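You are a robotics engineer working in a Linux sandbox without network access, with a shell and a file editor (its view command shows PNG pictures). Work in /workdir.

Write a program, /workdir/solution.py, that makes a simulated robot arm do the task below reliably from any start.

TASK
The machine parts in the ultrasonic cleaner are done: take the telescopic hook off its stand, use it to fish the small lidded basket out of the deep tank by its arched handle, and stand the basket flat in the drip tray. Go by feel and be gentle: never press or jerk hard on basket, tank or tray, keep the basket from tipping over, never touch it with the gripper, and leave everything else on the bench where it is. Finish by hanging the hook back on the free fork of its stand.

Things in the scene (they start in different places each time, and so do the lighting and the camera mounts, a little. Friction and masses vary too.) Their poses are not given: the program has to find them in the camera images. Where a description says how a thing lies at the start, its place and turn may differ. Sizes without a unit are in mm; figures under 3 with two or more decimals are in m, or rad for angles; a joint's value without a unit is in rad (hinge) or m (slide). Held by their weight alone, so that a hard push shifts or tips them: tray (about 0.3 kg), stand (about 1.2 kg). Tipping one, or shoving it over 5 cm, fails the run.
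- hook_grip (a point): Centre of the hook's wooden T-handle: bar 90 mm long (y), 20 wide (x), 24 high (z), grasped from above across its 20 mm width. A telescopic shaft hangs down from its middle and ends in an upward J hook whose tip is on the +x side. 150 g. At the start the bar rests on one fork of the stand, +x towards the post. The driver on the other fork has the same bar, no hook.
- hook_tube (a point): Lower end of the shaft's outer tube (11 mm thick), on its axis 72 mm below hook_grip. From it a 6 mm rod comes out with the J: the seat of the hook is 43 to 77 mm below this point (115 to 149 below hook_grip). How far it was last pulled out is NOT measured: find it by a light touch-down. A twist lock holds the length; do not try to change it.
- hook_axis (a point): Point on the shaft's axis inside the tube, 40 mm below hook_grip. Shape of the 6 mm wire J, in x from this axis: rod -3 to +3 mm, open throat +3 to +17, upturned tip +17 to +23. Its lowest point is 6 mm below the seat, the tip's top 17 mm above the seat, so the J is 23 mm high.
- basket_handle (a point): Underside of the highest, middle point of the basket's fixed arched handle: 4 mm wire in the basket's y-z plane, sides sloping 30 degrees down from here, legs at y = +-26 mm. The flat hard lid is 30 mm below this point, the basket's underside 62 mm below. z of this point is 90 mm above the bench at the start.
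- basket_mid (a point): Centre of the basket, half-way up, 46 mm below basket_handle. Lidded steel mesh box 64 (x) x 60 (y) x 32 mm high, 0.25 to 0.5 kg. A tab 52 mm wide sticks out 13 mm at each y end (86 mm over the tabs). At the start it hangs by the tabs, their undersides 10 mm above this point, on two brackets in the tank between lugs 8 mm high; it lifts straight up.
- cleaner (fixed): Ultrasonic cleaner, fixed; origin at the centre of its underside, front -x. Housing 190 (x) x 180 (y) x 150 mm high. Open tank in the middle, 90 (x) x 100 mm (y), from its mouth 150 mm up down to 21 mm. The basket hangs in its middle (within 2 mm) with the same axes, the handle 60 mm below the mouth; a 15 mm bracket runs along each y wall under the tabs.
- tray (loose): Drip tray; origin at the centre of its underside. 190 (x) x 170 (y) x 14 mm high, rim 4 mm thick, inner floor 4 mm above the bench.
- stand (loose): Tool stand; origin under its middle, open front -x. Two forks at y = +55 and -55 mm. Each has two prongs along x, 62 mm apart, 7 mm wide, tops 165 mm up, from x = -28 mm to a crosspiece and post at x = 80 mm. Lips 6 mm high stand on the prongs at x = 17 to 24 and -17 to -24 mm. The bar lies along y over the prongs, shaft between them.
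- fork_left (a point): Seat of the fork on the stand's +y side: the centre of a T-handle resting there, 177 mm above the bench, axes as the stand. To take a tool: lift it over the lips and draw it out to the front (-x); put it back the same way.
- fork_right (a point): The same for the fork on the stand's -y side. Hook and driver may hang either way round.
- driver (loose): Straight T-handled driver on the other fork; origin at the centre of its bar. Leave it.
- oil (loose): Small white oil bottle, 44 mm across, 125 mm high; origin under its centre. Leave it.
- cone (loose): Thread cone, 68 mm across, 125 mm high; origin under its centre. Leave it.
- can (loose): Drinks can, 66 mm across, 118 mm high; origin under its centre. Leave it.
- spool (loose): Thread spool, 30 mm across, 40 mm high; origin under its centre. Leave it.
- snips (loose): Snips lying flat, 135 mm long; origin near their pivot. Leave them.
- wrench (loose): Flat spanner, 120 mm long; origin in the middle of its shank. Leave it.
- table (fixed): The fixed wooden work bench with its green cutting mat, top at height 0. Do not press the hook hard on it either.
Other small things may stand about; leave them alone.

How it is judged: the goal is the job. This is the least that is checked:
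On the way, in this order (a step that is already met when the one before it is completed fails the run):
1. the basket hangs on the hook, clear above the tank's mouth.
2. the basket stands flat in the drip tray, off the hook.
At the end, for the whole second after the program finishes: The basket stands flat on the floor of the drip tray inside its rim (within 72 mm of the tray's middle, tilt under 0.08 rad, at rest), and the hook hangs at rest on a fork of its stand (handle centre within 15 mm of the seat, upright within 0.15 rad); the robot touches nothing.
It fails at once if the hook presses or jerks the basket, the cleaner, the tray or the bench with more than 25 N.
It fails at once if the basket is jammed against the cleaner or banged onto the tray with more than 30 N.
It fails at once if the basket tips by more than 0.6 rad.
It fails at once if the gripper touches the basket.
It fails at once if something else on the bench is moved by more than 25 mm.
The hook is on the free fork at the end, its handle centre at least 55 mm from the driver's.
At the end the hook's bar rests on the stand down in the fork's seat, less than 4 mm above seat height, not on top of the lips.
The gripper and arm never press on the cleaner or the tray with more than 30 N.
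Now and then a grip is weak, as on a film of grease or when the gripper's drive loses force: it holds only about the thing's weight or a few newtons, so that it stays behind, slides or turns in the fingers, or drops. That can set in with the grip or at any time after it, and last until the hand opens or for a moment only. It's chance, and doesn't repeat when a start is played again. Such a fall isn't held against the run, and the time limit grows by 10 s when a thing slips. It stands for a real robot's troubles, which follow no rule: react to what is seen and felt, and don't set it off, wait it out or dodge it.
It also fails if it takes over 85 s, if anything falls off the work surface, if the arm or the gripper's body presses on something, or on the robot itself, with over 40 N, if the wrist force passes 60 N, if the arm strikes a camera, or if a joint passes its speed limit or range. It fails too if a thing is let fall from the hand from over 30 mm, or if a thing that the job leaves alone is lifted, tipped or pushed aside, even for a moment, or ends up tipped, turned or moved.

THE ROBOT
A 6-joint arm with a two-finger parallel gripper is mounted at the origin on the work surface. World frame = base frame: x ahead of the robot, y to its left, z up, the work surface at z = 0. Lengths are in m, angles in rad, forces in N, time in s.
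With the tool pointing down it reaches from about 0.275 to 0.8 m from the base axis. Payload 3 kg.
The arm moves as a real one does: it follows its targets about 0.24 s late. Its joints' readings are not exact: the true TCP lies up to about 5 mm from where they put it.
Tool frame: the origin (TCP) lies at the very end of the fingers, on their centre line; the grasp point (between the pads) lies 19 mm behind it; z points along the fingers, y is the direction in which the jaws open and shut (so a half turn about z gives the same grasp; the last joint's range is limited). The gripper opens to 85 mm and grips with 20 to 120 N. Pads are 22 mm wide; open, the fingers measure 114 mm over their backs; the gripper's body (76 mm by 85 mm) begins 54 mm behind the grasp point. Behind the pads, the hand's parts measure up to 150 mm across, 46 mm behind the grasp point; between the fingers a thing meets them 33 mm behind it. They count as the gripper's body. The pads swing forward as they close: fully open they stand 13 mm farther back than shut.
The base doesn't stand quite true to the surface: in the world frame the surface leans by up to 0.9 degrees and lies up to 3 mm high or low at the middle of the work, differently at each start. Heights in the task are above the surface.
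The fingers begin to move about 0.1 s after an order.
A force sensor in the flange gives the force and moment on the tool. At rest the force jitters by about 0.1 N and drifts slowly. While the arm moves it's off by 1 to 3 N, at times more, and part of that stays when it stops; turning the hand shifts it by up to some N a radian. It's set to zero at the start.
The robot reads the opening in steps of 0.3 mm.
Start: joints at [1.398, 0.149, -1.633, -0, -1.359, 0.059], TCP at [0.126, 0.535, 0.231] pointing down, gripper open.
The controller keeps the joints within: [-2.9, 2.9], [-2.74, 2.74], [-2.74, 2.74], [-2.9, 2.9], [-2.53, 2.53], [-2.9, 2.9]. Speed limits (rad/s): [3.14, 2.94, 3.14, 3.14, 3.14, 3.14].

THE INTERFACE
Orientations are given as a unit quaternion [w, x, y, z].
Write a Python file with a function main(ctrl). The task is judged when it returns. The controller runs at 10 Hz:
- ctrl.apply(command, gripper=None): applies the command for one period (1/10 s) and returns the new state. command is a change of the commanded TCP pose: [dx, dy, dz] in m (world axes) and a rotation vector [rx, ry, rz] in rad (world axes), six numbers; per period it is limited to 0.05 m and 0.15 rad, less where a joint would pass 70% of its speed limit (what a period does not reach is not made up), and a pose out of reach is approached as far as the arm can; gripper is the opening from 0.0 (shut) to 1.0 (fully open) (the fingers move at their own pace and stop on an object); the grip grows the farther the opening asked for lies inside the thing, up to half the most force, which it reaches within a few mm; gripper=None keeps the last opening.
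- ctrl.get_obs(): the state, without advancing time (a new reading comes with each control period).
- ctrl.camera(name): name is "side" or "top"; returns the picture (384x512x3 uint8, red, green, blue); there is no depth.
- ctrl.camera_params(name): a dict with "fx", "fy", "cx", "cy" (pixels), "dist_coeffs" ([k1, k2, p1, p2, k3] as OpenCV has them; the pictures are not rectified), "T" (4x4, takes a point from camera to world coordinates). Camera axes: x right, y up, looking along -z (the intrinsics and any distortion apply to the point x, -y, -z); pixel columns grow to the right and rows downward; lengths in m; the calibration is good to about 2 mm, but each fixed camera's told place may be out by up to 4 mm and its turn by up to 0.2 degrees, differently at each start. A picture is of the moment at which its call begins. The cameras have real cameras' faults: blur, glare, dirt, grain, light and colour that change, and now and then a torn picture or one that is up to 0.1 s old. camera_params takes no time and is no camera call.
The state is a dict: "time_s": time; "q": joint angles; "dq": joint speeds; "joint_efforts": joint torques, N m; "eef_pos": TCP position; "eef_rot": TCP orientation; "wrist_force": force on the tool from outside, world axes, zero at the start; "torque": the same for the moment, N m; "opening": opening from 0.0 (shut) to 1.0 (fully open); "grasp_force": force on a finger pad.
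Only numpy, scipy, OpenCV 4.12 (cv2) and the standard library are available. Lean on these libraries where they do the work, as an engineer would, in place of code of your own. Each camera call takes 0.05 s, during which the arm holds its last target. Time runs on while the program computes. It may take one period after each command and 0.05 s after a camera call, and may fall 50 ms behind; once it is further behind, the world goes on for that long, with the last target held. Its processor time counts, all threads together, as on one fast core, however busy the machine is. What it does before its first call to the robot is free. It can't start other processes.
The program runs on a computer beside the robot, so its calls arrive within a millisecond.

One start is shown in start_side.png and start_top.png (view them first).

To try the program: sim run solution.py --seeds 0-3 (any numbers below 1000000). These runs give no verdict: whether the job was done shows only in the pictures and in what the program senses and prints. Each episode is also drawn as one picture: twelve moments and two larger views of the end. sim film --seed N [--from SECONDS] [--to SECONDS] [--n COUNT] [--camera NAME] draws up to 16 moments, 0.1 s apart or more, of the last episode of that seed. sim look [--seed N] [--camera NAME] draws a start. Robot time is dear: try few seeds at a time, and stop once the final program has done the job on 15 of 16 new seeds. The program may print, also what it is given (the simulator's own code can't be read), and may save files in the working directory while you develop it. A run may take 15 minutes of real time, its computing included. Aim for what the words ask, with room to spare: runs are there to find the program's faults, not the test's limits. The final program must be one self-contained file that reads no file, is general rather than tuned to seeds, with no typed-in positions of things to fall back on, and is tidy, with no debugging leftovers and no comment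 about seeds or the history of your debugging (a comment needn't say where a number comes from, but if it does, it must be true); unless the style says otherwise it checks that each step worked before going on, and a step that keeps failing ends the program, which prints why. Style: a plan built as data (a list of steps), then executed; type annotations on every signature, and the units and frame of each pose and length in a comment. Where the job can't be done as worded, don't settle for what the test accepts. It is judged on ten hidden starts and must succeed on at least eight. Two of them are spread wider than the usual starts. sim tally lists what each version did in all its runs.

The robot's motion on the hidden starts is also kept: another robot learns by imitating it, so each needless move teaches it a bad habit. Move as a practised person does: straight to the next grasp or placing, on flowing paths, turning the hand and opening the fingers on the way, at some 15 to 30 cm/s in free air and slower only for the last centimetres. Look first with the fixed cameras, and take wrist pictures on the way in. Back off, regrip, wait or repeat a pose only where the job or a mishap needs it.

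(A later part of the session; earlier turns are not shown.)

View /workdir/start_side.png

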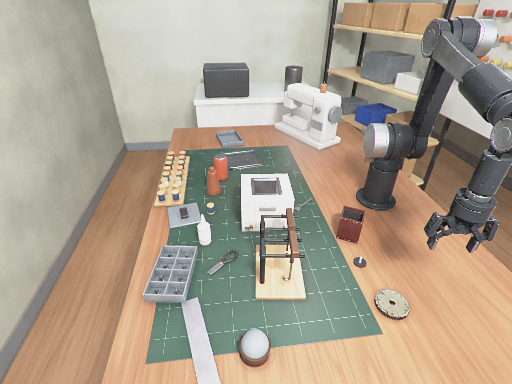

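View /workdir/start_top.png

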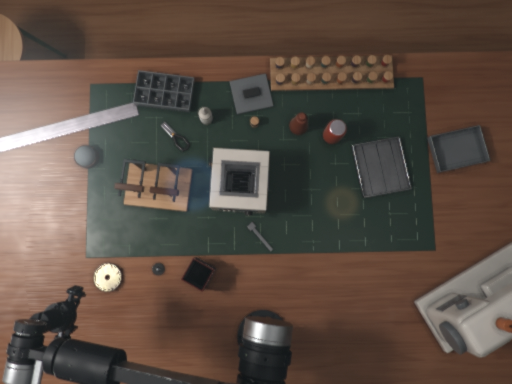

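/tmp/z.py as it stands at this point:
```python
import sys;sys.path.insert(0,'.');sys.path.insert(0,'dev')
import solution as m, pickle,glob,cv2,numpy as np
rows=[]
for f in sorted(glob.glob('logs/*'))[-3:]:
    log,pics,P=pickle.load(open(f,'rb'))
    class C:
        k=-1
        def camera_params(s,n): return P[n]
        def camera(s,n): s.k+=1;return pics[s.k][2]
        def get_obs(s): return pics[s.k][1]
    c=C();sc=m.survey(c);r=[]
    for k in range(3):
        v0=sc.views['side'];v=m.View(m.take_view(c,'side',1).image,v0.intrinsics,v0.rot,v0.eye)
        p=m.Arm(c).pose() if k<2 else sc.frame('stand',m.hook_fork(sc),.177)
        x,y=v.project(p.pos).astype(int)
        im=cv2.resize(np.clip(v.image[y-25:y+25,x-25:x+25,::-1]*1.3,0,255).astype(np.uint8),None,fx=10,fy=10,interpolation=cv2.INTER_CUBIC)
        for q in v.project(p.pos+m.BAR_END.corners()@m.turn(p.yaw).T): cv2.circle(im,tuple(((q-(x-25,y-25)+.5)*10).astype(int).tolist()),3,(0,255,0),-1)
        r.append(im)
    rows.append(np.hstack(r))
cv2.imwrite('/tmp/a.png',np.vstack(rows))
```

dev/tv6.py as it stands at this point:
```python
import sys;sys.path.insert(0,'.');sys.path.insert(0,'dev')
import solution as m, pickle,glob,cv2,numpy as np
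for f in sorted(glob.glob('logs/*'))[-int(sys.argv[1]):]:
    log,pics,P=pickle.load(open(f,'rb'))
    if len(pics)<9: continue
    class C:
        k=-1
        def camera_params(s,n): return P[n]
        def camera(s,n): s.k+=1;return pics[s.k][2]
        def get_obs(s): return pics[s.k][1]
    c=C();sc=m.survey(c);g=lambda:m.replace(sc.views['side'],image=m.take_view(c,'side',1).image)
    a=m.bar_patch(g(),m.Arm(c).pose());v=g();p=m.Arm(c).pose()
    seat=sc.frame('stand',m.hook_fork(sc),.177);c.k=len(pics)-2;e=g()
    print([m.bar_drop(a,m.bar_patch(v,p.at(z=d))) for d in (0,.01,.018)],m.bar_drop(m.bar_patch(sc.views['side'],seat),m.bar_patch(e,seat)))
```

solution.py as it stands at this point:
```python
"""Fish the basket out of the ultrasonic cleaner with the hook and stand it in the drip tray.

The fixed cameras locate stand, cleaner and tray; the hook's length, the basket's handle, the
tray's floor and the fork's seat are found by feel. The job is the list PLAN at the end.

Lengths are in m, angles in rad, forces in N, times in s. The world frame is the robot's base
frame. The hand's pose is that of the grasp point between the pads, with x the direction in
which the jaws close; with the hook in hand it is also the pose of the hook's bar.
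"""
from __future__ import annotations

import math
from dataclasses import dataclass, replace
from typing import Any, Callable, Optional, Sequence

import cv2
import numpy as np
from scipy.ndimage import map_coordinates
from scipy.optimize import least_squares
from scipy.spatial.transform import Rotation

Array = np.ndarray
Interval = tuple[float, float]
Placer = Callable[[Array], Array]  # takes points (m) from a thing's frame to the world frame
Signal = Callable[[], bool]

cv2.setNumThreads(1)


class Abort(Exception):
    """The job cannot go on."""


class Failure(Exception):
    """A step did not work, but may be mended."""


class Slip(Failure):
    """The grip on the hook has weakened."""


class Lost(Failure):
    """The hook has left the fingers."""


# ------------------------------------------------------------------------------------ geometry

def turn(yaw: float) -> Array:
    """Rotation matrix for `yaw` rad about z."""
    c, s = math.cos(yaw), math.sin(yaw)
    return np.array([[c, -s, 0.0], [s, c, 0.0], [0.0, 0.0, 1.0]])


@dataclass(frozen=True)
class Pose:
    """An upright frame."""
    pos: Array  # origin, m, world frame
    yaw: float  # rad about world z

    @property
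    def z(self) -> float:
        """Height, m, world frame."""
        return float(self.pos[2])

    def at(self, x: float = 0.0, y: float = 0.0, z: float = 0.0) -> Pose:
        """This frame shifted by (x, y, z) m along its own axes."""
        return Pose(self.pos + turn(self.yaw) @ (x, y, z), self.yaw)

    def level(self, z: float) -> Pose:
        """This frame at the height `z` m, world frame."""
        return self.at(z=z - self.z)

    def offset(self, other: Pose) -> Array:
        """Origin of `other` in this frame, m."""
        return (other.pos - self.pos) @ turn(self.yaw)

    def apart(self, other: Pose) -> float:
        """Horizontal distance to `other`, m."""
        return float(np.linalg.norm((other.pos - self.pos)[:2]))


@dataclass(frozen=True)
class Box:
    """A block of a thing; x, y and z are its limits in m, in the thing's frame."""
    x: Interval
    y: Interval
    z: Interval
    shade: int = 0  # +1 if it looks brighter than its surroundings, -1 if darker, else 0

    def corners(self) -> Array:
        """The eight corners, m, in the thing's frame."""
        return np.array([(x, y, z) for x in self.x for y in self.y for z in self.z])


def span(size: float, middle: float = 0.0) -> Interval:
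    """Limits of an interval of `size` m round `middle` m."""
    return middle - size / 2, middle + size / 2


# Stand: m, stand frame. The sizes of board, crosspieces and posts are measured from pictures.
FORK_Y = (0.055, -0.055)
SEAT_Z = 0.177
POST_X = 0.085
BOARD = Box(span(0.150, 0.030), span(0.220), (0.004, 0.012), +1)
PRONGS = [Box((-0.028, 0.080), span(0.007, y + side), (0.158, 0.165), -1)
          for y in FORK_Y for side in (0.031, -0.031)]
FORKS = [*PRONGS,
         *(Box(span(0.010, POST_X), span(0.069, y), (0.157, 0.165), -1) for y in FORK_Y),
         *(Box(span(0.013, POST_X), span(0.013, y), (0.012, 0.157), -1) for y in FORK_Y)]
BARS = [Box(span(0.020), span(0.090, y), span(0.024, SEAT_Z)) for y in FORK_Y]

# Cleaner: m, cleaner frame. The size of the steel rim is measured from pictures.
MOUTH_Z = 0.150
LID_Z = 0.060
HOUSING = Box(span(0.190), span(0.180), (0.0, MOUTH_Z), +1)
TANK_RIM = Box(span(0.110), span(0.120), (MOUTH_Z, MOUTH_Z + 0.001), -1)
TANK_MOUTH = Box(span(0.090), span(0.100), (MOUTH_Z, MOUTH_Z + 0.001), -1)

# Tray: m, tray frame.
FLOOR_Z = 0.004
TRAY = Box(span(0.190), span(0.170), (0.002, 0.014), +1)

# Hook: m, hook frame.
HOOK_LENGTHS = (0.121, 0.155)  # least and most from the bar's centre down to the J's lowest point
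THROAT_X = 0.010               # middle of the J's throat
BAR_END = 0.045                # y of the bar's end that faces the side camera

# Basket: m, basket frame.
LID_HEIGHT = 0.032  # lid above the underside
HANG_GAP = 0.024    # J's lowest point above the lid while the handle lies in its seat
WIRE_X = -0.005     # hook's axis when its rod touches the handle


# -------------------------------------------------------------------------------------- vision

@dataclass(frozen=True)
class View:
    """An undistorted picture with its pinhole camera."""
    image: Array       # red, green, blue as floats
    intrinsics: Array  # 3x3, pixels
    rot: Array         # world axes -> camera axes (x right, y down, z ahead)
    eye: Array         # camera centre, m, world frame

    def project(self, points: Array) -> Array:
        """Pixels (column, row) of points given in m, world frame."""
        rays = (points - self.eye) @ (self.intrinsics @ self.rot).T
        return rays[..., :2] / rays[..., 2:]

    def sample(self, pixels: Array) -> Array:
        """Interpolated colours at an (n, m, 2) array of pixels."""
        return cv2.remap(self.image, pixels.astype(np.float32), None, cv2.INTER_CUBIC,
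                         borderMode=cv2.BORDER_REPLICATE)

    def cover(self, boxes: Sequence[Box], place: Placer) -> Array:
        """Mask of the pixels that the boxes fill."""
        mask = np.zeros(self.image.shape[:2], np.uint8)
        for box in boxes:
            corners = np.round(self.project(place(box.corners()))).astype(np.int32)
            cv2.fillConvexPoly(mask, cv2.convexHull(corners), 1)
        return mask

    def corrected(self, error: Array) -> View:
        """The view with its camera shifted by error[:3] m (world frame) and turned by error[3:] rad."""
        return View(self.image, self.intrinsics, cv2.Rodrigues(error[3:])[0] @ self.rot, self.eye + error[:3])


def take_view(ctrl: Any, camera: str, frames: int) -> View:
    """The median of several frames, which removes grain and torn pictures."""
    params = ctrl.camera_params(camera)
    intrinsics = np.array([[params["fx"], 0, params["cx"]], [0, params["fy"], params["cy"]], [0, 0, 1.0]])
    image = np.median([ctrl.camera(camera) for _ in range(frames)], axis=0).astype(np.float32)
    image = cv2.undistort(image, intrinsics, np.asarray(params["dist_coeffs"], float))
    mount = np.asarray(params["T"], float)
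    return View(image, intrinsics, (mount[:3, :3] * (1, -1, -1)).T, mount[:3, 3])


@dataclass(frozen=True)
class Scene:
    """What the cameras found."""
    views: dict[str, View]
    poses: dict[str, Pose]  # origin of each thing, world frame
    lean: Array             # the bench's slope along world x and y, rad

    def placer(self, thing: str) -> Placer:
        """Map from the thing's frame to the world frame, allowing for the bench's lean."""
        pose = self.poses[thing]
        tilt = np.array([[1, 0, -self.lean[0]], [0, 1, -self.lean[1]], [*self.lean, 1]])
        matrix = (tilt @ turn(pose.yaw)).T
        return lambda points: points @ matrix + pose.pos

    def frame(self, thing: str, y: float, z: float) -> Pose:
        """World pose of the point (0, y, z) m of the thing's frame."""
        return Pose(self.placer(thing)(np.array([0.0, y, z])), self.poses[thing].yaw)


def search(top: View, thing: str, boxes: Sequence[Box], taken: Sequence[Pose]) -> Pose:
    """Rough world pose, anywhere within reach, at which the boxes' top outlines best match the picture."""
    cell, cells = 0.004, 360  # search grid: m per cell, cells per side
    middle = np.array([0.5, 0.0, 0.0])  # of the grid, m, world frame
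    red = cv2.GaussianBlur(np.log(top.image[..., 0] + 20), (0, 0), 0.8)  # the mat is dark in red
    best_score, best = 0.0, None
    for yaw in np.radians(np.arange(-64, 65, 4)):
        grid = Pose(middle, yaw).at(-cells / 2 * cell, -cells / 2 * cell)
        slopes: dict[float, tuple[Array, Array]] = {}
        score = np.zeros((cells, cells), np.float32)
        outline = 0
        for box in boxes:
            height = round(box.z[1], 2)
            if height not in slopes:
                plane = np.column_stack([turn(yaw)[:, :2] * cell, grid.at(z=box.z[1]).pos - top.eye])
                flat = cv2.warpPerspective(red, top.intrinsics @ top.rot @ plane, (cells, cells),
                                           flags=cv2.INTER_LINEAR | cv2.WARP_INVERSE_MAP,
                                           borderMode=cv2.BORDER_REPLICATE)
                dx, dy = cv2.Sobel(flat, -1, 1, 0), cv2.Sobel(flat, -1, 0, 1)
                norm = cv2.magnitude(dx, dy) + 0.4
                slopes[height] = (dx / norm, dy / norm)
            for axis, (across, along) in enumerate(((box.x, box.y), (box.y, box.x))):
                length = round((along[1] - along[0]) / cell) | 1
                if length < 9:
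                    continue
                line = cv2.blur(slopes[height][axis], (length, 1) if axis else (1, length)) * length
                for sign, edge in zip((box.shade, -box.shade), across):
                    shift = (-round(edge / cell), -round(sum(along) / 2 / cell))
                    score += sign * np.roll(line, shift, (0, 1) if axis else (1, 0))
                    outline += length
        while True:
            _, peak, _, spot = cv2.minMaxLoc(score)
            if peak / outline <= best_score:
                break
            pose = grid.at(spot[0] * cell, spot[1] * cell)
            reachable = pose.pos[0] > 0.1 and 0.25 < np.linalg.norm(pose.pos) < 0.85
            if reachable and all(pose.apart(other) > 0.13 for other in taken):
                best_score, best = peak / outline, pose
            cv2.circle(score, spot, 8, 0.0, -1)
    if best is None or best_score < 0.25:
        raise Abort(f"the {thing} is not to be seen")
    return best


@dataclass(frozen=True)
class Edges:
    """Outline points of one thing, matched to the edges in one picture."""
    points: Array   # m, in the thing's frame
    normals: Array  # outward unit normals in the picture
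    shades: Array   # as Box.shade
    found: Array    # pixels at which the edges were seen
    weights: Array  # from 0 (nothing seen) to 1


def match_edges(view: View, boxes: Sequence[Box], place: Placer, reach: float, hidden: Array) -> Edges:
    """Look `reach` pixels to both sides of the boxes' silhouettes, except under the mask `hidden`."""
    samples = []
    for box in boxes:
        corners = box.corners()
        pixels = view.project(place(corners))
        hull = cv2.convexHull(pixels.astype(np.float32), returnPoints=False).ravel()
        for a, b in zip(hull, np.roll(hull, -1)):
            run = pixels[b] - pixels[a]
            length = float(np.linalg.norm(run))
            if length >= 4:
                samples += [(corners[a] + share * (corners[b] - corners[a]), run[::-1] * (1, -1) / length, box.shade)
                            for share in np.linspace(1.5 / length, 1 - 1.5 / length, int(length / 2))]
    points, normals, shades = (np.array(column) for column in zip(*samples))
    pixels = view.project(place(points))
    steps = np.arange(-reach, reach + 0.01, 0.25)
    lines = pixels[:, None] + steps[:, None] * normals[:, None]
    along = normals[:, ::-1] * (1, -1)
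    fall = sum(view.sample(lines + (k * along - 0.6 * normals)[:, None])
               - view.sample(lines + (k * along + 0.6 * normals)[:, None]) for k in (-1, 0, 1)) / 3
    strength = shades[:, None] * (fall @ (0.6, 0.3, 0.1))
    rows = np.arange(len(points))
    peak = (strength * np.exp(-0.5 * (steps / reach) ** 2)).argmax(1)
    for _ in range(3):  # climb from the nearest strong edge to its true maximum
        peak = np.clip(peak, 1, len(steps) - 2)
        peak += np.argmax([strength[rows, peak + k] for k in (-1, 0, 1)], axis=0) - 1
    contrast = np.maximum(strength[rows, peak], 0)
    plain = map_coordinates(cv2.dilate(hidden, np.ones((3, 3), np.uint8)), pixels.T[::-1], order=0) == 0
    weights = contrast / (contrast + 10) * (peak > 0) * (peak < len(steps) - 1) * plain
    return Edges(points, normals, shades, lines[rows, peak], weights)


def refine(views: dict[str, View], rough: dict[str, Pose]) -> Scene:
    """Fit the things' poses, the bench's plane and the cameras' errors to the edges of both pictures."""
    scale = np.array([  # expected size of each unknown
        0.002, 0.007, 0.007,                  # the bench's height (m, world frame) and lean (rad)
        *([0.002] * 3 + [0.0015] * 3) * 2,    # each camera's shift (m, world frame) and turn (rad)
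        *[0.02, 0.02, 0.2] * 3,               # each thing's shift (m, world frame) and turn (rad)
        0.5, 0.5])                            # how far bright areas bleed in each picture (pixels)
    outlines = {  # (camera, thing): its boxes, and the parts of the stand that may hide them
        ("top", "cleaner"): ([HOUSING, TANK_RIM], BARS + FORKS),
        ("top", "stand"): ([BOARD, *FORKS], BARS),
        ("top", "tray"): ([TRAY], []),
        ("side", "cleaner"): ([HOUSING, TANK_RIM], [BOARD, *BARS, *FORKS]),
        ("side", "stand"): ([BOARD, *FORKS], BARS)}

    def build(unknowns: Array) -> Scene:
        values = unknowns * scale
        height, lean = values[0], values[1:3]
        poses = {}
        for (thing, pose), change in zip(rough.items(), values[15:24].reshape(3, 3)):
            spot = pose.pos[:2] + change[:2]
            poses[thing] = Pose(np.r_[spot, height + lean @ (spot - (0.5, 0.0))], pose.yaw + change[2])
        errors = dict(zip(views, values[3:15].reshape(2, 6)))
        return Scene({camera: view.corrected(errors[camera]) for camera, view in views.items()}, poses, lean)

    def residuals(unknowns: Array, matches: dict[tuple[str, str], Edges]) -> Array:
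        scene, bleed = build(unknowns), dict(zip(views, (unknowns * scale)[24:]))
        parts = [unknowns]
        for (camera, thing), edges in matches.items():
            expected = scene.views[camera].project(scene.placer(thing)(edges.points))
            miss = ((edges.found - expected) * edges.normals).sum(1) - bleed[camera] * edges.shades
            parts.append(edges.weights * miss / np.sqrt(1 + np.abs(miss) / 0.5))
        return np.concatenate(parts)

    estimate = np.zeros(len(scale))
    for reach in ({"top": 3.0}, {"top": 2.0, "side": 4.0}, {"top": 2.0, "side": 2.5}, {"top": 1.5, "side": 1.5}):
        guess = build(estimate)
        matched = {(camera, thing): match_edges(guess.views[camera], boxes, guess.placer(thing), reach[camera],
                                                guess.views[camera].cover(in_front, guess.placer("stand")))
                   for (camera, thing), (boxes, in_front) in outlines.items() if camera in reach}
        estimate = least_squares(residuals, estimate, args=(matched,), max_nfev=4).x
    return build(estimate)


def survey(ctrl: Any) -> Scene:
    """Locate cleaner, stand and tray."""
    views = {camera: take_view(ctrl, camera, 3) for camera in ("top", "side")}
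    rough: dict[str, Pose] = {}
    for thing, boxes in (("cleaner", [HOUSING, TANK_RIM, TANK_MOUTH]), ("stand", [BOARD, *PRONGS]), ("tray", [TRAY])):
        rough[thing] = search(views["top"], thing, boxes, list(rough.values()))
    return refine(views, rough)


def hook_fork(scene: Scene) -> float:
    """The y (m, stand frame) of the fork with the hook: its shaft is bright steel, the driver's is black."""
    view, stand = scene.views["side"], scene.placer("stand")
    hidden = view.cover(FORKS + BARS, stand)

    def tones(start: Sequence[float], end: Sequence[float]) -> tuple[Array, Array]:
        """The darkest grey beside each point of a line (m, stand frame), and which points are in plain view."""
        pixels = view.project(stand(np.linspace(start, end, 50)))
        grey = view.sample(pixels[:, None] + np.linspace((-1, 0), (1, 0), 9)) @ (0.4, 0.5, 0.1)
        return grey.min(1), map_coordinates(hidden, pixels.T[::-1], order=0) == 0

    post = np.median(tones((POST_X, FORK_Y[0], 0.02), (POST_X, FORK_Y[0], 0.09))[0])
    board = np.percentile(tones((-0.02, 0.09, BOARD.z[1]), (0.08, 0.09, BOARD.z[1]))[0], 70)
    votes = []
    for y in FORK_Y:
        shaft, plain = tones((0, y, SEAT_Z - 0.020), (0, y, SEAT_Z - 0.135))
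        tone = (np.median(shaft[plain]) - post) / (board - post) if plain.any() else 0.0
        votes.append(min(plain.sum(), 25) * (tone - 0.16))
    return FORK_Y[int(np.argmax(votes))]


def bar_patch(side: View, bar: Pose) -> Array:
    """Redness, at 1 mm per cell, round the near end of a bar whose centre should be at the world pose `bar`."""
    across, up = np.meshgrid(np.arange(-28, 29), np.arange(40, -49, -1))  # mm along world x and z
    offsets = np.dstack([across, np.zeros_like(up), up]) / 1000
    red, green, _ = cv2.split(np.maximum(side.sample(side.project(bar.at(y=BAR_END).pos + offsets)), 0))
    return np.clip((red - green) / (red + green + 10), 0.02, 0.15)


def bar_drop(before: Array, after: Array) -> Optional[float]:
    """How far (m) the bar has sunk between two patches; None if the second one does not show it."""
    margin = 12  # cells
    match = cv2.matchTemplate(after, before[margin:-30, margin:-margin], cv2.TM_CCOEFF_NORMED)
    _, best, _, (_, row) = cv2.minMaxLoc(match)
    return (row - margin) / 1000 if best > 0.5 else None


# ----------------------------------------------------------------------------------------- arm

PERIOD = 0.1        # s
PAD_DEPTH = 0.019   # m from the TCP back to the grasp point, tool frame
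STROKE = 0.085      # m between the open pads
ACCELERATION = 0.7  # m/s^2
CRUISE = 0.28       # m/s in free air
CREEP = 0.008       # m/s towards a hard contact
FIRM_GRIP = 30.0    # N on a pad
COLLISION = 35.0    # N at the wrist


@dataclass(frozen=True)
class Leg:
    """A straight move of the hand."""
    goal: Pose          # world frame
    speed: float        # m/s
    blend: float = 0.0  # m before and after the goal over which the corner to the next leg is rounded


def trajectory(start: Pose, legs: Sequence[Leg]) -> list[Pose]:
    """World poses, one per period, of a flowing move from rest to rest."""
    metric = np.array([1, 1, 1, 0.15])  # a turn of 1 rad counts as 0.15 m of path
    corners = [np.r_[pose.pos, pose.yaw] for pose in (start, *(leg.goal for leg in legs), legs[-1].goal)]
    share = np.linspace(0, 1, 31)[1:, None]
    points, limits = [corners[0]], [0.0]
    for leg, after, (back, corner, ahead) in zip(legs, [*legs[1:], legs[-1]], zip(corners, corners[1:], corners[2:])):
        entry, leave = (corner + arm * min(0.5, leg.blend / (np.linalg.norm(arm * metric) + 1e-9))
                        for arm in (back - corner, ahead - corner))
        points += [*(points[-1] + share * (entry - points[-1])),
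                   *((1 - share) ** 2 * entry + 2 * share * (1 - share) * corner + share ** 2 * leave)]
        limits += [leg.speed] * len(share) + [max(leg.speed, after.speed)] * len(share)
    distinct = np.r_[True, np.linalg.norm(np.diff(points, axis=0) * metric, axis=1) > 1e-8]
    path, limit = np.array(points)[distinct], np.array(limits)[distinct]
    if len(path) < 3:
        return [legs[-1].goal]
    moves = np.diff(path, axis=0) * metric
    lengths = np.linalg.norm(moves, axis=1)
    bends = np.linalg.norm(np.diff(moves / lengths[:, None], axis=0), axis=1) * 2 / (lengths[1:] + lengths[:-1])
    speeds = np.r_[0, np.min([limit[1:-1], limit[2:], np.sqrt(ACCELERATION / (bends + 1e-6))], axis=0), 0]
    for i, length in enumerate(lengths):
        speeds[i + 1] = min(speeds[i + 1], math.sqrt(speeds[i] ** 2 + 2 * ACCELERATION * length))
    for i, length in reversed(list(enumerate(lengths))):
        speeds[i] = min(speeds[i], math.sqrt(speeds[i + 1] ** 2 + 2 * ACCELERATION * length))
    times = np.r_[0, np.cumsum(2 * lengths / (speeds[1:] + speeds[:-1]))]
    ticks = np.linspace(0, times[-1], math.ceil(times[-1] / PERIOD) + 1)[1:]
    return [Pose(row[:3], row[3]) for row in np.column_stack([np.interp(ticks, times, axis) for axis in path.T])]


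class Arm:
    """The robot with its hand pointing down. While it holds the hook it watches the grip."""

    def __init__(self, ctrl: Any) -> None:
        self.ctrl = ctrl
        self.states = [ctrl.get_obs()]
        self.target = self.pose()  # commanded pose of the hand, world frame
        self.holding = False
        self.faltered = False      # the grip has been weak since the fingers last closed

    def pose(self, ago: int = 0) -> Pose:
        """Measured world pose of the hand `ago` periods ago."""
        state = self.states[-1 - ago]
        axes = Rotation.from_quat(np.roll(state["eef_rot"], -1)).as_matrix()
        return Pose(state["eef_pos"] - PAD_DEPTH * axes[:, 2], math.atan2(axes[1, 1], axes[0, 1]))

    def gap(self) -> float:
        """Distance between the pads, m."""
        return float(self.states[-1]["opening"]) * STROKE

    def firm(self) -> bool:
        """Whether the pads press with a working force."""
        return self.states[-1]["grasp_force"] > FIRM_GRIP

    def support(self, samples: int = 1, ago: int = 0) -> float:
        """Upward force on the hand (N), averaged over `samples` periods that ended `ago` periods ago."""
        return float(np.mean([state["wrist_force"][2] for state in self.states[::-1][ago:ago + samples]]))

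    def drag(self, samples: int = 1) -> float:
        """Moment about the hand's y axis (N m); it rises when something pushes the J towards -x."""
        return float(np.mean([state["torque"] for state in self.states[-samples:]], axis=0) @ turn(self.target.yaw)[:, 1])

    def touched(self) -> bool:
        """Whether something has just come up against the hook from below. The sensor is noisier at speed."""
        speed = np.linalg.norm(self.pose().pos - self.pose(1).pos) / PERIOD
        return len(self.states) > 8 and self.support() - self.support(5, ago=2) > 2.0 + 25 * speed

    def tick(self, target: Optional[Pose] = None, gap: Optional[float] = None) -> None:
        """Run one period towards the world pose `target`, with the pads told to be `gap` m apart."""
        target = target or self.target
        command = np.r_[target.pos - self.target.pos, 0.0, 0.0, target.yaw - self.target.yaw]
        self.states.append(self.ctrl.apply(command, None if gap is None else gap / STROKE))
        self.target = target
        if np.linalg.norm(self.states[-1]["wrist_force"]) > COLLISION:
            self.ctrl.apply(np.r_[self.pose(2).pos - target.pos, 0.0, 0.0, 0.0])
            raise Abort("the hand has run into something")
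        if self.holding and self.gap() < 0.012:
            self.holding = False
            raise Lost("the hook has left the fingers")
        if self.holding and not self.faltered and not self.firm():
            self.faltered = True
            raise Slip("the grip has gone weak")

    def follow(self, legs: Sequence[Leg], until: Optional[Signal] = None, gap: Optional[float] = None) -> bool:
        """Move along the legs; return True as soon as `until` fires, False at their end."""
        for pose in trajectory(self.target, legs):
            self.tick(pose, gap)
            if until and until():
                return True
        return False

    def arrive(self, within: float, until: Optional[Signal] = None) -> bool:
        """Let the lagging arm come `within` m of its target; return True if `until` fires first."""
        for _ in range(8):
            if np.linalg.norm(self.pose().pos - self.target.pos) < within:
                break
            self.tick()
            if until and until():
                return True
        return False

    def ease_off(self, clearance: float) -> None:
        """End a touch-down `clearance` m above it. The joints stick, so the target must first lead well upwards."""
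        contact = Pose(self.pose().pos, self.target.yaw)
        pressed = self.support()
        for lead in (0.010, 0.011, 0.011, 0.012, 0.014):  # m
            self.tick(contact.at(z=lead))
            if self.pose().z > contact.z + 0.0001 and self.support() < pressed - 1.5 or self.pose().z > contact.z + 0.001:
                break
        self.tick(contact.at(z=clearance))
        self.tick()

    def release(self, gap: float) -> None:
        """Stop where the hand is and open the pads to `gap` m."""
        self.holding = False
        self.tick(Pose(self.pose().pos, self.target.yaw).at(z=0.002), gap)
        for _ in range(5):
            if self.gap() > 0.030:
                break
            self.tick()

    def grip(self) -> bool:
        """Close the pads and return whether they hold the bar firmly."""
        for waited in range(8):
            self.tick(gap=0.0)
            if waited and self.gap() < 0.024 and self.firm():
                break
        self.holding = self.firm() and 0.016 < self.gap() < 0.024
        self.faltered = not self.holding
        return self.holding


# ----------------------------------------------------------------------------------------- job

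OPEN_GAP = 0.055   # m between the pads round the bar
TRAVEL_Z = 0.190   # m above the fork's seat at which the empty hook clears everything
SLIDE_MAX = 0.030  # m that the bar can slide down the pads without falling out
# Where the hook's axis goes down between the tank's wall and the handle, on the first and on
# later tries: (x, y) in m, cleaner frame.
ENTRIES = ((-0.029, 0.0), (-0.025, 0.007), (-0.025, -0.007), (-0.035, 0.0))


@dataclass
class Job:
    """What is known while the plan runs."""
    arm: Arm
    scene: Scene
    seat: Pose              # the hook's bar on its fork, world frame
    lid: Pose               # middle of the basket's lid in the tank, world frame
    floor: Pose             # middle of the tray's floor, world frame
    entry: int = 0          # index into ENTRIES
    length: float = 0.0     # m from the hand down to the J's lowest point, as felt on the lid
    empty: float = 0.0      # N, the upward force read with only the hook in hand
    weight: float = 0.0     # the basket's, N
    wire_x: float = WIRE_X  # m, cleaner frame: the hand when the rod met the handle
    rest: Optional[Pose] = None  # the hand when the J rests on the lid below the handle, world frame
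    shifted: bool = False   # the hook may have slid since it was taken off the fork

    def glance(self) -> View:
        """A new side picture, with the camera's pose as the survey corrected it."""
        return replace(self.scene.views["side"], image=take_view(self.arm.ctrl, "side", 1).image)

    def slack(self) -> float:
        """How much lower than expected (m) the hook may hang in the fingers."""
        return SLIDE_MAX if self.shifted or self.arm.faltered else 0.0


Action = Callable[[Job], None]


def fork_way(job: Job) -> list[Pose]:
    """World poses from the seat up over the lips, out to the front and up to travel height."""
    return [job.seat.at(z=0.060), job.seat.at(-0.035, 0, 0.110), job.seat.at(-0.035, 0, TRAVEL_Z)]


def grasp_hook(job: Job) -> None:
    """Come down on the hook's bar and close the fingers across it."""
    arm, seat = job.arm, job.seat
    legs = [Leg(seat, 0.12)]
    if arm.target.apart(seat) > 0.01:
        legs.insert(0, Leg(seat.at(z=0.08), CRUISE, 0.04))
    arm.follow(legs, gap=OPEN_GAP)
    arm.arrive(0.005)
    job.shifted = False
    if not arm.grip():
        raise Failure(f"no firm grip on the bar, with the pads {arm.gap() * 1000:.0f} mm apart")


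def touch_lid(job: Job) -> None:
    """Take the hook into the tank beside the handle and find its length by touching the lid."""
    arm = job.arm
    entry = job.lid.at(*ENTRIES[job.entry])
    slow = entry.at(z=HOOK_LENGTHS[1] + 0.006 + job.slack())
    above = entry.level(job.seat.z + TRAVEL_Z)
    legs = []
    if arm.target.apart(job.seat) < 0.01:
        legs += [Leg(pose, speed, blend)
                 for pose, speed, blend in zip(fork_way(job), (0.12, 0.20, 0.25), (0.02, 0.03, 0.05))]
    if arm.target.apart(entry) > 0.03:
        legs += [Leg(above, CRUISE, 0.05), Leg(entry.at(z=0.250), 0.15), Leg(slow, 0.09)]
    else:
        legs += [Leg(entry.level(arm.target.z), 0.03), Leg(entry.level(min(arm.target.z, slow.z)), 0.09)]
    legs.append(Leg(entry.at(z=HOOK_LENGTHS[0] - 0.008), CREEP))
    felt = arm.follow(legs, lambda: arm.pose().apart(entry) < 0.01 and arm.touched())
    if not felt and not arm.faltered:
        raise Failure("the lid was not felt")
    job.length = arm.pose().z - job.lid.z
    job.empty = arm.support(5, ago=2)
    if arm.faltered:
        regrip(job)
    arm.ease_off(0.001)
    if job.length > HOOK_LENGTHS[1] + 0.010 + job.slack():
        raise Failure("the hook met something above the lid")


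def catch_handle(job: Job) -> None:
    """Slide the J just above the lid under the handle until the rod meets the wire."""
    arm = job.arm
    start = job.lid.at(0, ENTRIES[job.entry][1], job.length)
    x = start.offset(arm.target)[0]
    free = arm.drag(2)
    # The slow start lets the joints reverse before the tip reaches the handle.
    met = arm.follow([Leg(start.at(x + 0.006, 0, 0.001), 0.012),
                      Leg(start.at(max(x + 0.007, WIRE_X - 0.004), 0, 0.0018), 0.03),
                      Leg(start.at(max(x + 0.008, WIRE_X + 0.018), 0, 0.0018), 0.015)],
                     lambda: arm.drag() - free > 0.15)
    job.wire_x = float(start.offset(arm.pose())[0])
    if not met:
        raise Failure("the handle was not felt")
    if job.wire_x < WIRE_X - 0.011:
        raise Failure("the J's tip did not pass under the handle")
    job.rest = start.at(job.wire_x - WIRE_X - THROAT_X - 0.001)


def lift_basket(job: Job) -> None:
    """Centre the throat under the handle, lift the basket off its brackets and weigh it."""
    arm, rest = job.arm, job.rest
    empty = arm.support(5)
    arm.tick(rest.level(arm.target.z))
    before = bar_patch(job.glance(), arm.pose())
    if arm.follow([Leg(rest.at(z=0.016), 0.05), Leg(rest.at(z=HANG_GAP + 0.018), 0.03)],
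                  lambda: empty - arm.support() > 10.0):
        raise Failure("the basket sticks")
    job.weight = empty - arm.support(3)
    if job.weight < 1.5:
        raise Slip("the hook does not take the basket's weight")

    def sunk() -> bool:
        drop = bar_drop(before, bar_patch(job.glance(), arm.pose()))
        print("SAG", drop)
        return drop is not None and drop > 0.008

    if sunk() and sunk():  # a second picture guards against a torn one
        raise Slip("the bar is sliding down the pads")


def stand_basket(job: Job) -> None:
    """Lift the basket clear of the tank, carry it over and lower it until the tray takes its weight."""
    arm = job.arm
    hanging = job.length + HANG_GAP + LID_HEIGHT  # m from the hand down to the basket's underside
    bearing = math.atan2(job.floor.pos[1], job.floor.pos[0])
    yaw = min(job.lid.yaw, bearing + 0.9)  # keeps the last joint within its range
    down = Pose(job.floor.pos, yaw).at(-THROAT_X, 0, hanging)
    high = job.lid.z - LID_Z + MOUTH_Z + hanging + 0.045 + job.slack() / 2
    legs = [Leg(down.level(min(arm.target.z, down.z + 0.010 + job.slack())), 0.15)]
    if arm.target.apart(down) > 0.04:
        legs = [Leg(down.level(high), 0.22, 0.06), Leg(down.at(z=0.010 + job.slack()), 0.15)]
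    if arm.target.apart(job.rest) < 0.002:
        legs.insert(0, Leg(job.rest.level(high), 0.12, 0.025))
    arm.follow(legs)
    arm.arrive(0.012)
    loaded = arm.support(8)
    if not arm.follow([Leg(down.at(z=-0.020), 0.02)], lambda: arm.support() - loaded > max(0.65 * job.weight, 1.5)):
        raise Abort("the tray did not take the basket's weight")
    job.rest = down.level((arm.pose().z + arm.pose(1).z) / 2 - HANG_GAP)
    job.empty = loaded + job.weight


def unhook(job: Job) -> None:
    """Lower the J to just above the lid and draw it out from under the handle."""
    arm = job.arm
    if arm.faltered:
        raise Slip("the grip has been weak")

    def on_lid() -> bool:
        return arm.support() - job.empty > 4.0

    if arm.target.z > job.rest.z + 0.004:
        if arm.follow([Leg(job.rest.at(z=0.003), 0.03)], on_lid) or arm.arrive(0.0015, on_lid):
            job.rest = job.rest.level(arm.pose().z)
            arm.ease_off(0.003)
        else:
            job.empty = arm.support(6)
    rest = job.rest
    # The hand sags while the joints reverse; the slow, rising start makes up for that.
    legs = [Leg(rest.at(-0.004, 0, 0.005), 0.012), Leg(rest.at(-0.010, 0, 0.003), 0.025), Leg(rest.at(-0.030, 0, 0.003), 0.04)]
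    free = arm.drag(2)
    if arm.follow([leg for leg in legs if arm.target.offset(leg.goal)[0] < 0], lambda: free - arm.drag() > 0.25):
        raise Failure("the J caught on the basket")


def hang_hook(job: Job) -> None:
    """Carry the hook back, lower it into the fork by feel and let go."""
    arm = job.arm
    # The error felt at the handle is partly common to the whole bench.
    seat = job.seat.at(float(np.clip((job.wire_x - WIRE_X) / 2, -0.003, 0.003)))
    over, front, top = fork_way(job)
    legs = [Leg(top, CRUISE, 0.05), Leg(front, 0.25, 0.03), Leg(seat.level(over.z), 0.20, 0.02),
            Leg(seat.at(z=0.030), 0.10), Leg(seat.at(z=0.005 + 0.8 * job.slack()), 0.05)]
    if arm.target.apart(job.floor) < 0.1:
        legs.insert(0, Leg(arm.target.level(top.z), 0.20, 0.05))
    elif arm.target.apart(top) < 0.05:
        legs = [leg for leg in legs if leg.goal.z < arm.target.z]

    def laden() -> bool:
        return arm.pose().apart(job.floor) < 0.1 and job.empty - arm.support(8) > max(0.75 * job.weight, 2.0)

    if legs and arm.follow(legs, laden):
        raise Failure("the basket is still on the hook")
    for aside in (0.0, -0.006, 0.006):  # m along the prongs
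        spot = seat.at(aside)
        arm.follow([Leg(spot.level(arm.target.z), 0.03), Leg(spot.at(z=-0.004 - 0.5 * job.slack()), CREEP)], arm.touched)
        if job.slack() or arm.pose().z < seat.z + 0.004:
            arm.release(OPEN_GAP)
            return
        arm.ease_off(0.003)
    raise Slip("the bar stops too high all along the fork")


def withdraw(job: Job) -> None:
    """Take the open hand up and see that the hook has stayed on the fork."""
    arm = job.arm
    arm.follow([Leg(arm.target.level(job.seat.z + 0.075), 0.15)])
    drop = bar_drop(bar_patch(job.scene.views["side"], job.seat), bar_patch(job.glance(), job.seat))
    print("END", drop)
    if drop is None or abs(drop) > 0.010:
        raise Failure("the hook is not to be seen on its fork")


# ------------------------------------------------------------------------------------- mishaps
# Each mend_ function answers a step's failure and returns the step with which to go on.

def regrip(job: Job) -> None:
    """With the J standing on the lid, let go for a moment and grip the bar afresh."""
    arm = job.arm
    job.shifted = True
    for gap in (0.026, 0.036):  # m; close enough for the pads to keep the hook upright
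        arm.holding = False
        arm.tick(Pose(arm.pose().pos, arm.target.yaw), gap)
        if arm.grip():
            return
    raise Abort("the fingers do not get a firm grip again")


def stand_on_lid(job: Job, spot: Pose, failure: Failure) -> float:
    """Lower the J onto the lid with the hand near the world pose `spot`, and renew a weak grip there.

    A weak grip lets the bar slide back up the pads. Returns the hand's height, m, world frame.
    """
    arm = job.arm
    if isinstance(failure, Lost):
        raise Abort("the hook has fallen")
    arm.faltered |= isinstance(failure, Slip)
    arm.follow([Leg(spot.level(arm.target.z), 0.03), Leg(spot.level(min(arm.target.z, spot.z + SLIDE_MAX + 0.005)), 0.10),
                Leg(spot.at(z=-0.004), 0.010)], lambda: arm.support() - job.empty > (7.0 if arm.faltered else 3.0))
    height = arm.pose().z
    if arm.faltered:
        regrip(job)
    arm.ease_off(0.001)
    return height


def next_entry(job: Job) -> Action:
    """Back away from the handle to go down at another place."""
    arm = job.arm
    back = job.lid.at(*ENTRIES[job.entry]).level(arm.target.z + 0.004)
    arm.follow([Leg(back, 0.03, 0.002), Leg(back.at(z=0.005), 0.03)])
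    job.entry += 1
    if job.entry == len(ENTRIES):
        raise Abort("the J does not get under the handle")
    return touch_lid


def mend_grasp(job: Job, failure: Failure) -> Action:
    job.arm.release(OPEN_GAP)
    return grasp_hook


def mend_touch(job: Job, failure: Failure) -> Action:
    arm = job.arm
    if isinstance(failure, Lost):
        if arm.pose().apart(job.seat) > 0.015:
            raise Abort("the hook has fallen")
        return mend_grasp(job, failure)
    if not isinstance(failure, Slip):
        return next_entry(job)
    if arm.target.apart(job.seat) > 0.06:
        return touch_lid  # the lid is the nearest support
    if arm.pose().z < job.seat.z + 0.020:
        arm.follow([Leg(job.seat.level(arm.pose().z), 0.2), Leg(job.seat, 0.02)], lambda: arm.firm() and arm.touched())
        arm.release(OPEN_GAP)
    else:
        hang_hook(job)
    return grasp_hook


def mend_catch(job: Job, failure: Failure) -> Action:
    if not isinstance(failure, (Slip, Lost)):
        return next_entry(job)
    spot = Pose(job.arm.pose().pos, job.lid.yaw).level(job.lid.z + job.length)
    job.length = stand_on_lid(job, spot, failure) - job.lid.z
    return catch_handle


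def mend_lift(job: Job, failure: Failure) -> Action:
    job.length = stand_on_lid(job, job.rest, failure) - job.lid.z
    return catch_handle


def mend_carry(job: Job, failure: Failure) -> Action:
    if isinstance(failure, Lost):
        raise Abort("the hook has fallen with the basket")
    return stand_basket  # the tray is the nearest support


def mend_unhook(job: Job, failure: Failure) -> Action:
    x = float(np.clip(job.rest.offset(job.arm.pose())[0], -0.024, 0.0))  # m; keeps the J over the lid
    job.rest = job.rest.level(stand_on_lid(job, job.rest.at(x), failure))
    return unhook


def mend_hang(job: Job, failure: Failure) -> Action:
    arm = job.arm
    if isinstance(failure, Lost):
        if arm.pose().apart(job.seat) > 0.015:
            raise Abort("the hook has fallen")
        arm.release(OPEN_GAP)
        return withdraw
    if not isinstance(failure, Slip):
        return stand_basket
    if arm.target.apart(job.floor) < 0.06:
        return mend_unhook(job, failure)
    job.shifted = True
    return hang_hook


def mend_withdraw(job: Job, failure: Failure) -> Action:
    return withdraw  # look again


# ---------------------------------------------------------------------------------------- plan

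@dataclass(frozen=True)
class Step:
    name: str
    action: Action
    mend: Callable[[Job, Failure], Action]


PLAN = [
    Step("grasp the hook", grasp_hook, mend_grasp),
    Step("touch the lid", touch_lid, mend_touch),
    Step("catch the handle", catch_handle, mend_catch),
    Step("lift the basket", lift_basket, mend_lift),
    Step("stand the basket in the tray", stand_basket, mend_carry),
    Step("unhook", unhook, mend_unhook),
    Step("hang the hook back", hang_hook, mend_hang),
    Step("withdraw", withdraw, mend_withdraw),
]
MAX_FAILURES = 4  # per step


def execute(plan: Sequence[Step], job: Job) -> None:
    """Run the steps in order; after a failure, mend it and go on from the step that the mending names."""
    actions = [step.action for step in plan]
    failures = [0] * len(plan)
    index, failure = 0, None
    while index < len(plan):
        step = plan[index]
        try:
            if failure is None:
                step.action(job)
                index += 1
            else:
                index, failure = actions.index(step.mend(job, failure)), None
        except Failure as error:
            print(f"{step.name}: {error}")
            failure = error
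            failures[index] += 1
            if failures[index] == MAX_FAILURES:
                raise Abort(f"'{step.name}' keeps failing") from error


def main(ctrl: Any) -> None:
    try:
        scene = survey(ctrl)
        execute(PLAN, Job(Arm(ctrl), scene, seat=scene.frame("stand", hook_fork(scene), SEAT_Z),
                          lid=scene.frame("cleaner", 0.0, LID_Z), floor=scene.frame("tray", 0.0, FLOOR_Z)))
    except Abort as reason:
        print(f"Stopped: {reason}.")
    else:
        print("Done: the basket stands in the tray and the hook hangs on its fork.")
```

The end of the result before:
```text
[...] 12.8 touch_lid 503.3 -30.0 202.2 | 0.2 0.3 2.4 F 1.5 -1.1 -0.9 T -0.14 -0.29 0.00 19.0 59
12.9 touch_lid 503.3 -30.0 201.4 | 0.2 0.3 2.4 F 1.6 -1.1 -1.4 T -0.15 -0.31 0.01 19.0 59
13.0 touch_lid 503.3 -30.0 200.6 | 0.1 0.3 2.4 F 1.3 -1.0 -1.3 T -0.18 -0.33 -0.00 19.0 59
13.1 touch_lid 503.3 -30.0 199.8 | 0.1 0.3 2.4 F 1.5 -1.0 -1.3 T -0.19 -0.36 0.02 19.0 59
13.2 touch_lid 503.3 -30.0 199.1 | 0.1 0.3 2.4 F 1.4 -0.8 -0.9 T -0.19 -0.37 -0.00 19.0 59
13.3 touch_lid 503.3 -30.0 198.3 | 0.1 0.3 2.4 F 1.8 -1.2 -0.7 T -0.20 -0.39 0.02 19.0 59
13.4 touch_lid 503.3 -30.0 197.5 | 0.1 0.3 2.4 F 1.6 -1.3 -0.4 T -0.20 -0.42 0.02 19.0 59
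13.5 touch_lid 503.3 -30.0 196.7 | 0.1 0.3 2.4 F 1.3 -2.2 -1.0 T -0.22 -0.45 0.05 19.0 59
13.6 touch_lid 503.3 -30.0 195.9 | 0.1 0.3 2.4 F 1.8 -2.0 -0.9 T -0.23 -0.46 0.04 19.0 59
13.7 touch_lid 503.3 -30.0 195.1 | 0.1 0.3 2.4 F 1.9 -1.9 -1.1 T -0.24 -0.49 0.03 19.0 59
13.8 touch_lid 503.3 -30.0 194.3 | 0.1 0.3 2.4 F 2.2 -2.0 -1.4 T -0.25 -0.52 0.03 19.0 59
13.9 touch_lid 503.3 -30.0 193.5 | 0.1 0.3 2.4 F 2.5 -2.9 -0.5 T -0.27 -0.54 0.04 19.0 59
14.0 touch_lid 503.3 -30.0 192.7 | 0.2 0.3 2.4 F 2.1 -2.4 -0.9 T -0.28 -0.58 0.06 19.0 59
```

```bash
cd /workdir; cat > /tmp/z.py <<'E'
import sys;sys.path.insert(0,'.');sys.path.insert(0,'dev')
import solution as m, pickle,glob,cv2,numpy as np
rows=[]
for f in ['logs/1799217308545251287.pkl']:
    log,pics,P=pickle.load(open(f,'rb'))
    class C:
        k=-1
        def camera_params(s,n): return P[n]
        def camera(s,n): s.k+=1;return pics[s.k][2]
        def get_obs(s): return pics[s.k][1]
    c=C();sc=m.survey(c);r=[]
    for k in range(2):
        v=m.replace(sc.views['side'],image=m.take_view(c,'side',1).image);p=m.Arm(c).pose()
        x,y=v.project(p.pos).astype(int)
        r.append(cv2.resize(np.clip(v.image[y-25:y+25,x-25:x+25,::-1],0,255).astype(np.uint8),None,fx=10,fy=10,interpolation=cv2.INTER_CUBIC))
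        r.append(cv2.resize(np.dstack([(m.bar_patch(v,p)*1600).astype(np.uint8)]*3),(320,500)))
cv2.imwrite('/tmp/a.png',np.hstack(r))
E
python3 /tmp/z.py
```

View /tmp/a.png

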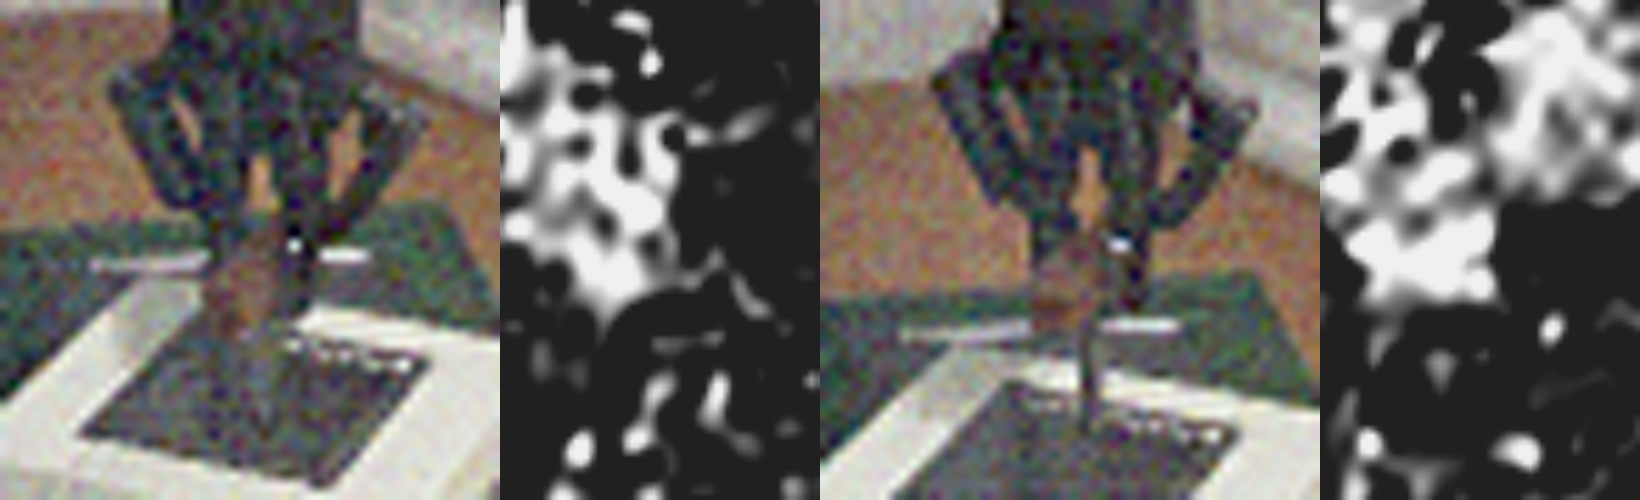

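```bash
cd /workdir; python3 - <<'E'
s=open('solution.py').read()
def rep(a,b):
    global s
    assert s.count(a)==1,a
    s=s.replace(a,b)
rep("np.arange(40, -49, -1)","np.arange(24, -53, -1)")
rep('''    red, green, _ = cv2.split(np.maximum(side.sample(side.project(bar.at(y=BAR_END).pos + offsets)), 0))
''','''    colours = side.sample(side.project(bar.at(y=BAR_END).pos + offsets))
    red, green, _ = cv2.split(cv2.GaussianBlur(np.maximum(colours, 0), (0, 0), 2.5))
''')
rep('''    margin = 12  # cells
    match = cv2.matchTemplate(after, before[margin:-30, margin:-margin], cv2.TM_CCOEFF_NORMED)
''','''    margin = 10  # cells
    match = cv2.matchTemplate(after, before[margin:-30, margin:-margin], cv2.TM_CCOEFF_NORMED)
''')
rep('''class Lost(Failure):''','''class Rub(Failure):
    """The hook is pushed sideways on its way down into the tank."""


class Lost(Failure):''')
rep('''    def touched(self)''','''    def rub(self) -> float:
        """The drag (N m) beyond what has been usual in the last few seconds."""
        usual = np.median([state["torque"] for state in self.states[-60:]], axis=0)
        return self.drag() - float(usual @ turn(self.target.yaw)[:, 1])

    def touched(self)''')
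rep('''    felt = arm.follow(legs, lambda: arm.pose().apart(entry) < 0.01 and arm.touched())
    if not felt and not arm.faltered:
''','''    felt = arm.follow(legs, lambda: arm.pose().apart(entry) < 0.01 and (arm.touched() or abs(arm.rub()) > 0.4))
    if felt and not arm.touched():
        raise Rub("the hook rubs against " + ("the handle" if arm.rub() > 0 else "the tank's wall"))
    if not felt and not arm.faltered:
''')
rep('''    if not isinstance(failure, Slip):
        return next_entry(job)
    if arm.target.apart(job.seat) > 0.06:''','''    if isinstance(failure, Rub):
        job.lid = job.lid.at(-math.copysign(0.005, arm.rub()))
        arm.tick(job.lid.at(*ENTRIES[job.entry]).level(arm.pose().z + 0.005))
        arm.arrive(0.002)
        return touch_lid
    if not isinstance(failure, Slip):
        return next_entry(job)
    if arm.target.apart(job.seat) > 0.06:''')
rep('''        arm.follow([Leg(job.seat.level(arm.pose().z), 0.2), Leg(job.seat, 0.02)], lambda: arm.firm() and arm.touched())
''','''
        def seated() -> bool:
            return arm.firm() and arm.touched()

        arm.tick(job.seat.level(arm.pose().z))
        if not arm.follow([Leg(job.seat, 0.02)], seated):
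            arm.arrive(0.002, seated)
''')
rep('''apart")


def touch_lid''','''apart")
    job.grasp_z = arm.pose().z


def touch_lid''')
rep("    entry: int = 0 ","    grasp_z: float = 0.0    # m, world frame: the hand's height when it took the bar off the fork\n    entry: int = 0 ")
rep("seat = job.seat.at(float(np.clip((job.wire_x - WIRE_X) / 2, -0.003, 0.003)))","seat = job.seat.at(float(np.clip((job.wire_x - WIRE_X) / 2, -0.003, 0.003))).level(job.grasp_z)")
rep("Leg(seat.at(z=0.005 + 0.8 * job.slack()), 0.05)","Leg(seat.at(z=0.004 + 0.8 * job.slack()), 0.05)")
rep("spot.at(z=-0.004 - 0.5","spot.at(z=-0.007 - 0.5")
rep("arm.pose().z < seat.z + 0.004","arm.pose().z < seat.z + 0.003")
rep("if sunk() and sunk():","if not job.shifted and sunk() and sunk():")
rep("MAX_FAILURES = 4","MAX_FAILURES = 5")
open('solution.py','w').write(s)
E
sed -i 's/if len(pics)<9: continue/if len(pics) not in (9,12): continue/' dev/tv6.py; python3 dev/tv6.py 12
mk(){ (cat solution.py dev/wrap.py; echo "FAULT=$2"; cat dev/inj.py) > $1; }
mk f1.py "('lift_baske',1,3,True,999)";  mk f5.py "('touch_lid',1,3,False,999)"
(cat solution.py dev/wrap.py; echo "ENTRIES=tuple((x-0.013,y) for x,y in ENTRIES)") > f7.py
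for a in "1 25" "5 26" "7 23"; do set -- $a; echo "== f$1"; sim run f$1.py --seeds $2 | grep -v -e drawn -e "1 run" -e printed; done
```

```text
[0.0, 0.01, 0.018] -0.01
[0.0, 0.01, 0.018] -0.001
[0.001, 0.011, 0.019] 0.026
[-0.001, 0.009, 0.017] -0.003
[0.003, 0.013, 0.021] 0.0
[0.001, 0.011, 0.019] 0.0
[0.001, 0.011, 0.019] 0.0
[-0.001, 0.009, 0.017] 0.001
[0.001, 0.011, 0.019] -0.001
[0.002, 0.012, 0.02] 0.0
== f1
seed 25: ran (37.61 s, 0.36 s of it while the program computed)
  peaks (forces smoothed over 0.04 s; joint_speed as a share of its limit): {'wrist_N': 11.07, 'joint_speed': 0.25}
    fault at 12.4583
    lift the basket: the hook does not take the basket's weight
    END 0.0
    Done: the basket stands in the tray and the hook hangs on its fork.
    logs/1799217995643243812.pkl
== f5
seed 26: ran (33.89 s, 0.44 s of it while the program computed)
  peaks (forces smoothed over 0.04 s; joint_speed as a share of its limit): {'wrist_N': 8.99, 'joint_speed': 0.23}
    fault at 3.6417
    touch the lid: the grip has gone weak
    SAG 0.0
    END 0.0
    Done: the basket stands in the tray and the hook hangs on its fork.
    logs/1799218068114481436.pkl
== f7
seed 23: ran (36.12 s, 0.27 s of it while the program computed)
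  peaks (forces smoothed over 0.04 s; joint_speed as a share of its limit): {'wrist_N': 7.77, 'joint_speed': 0.2}
    touch the lid: the hook rubs against the tank's wall
    catch the handle: the J's tip did not pass under the handle
    touch the lid: the hook rubs against the tank's wall
    SAG 0.0
    END 0.0
    Done: the basket stands in the tray and the hook hangs on its fork.
    logs/1799218151569901127.pkl
```

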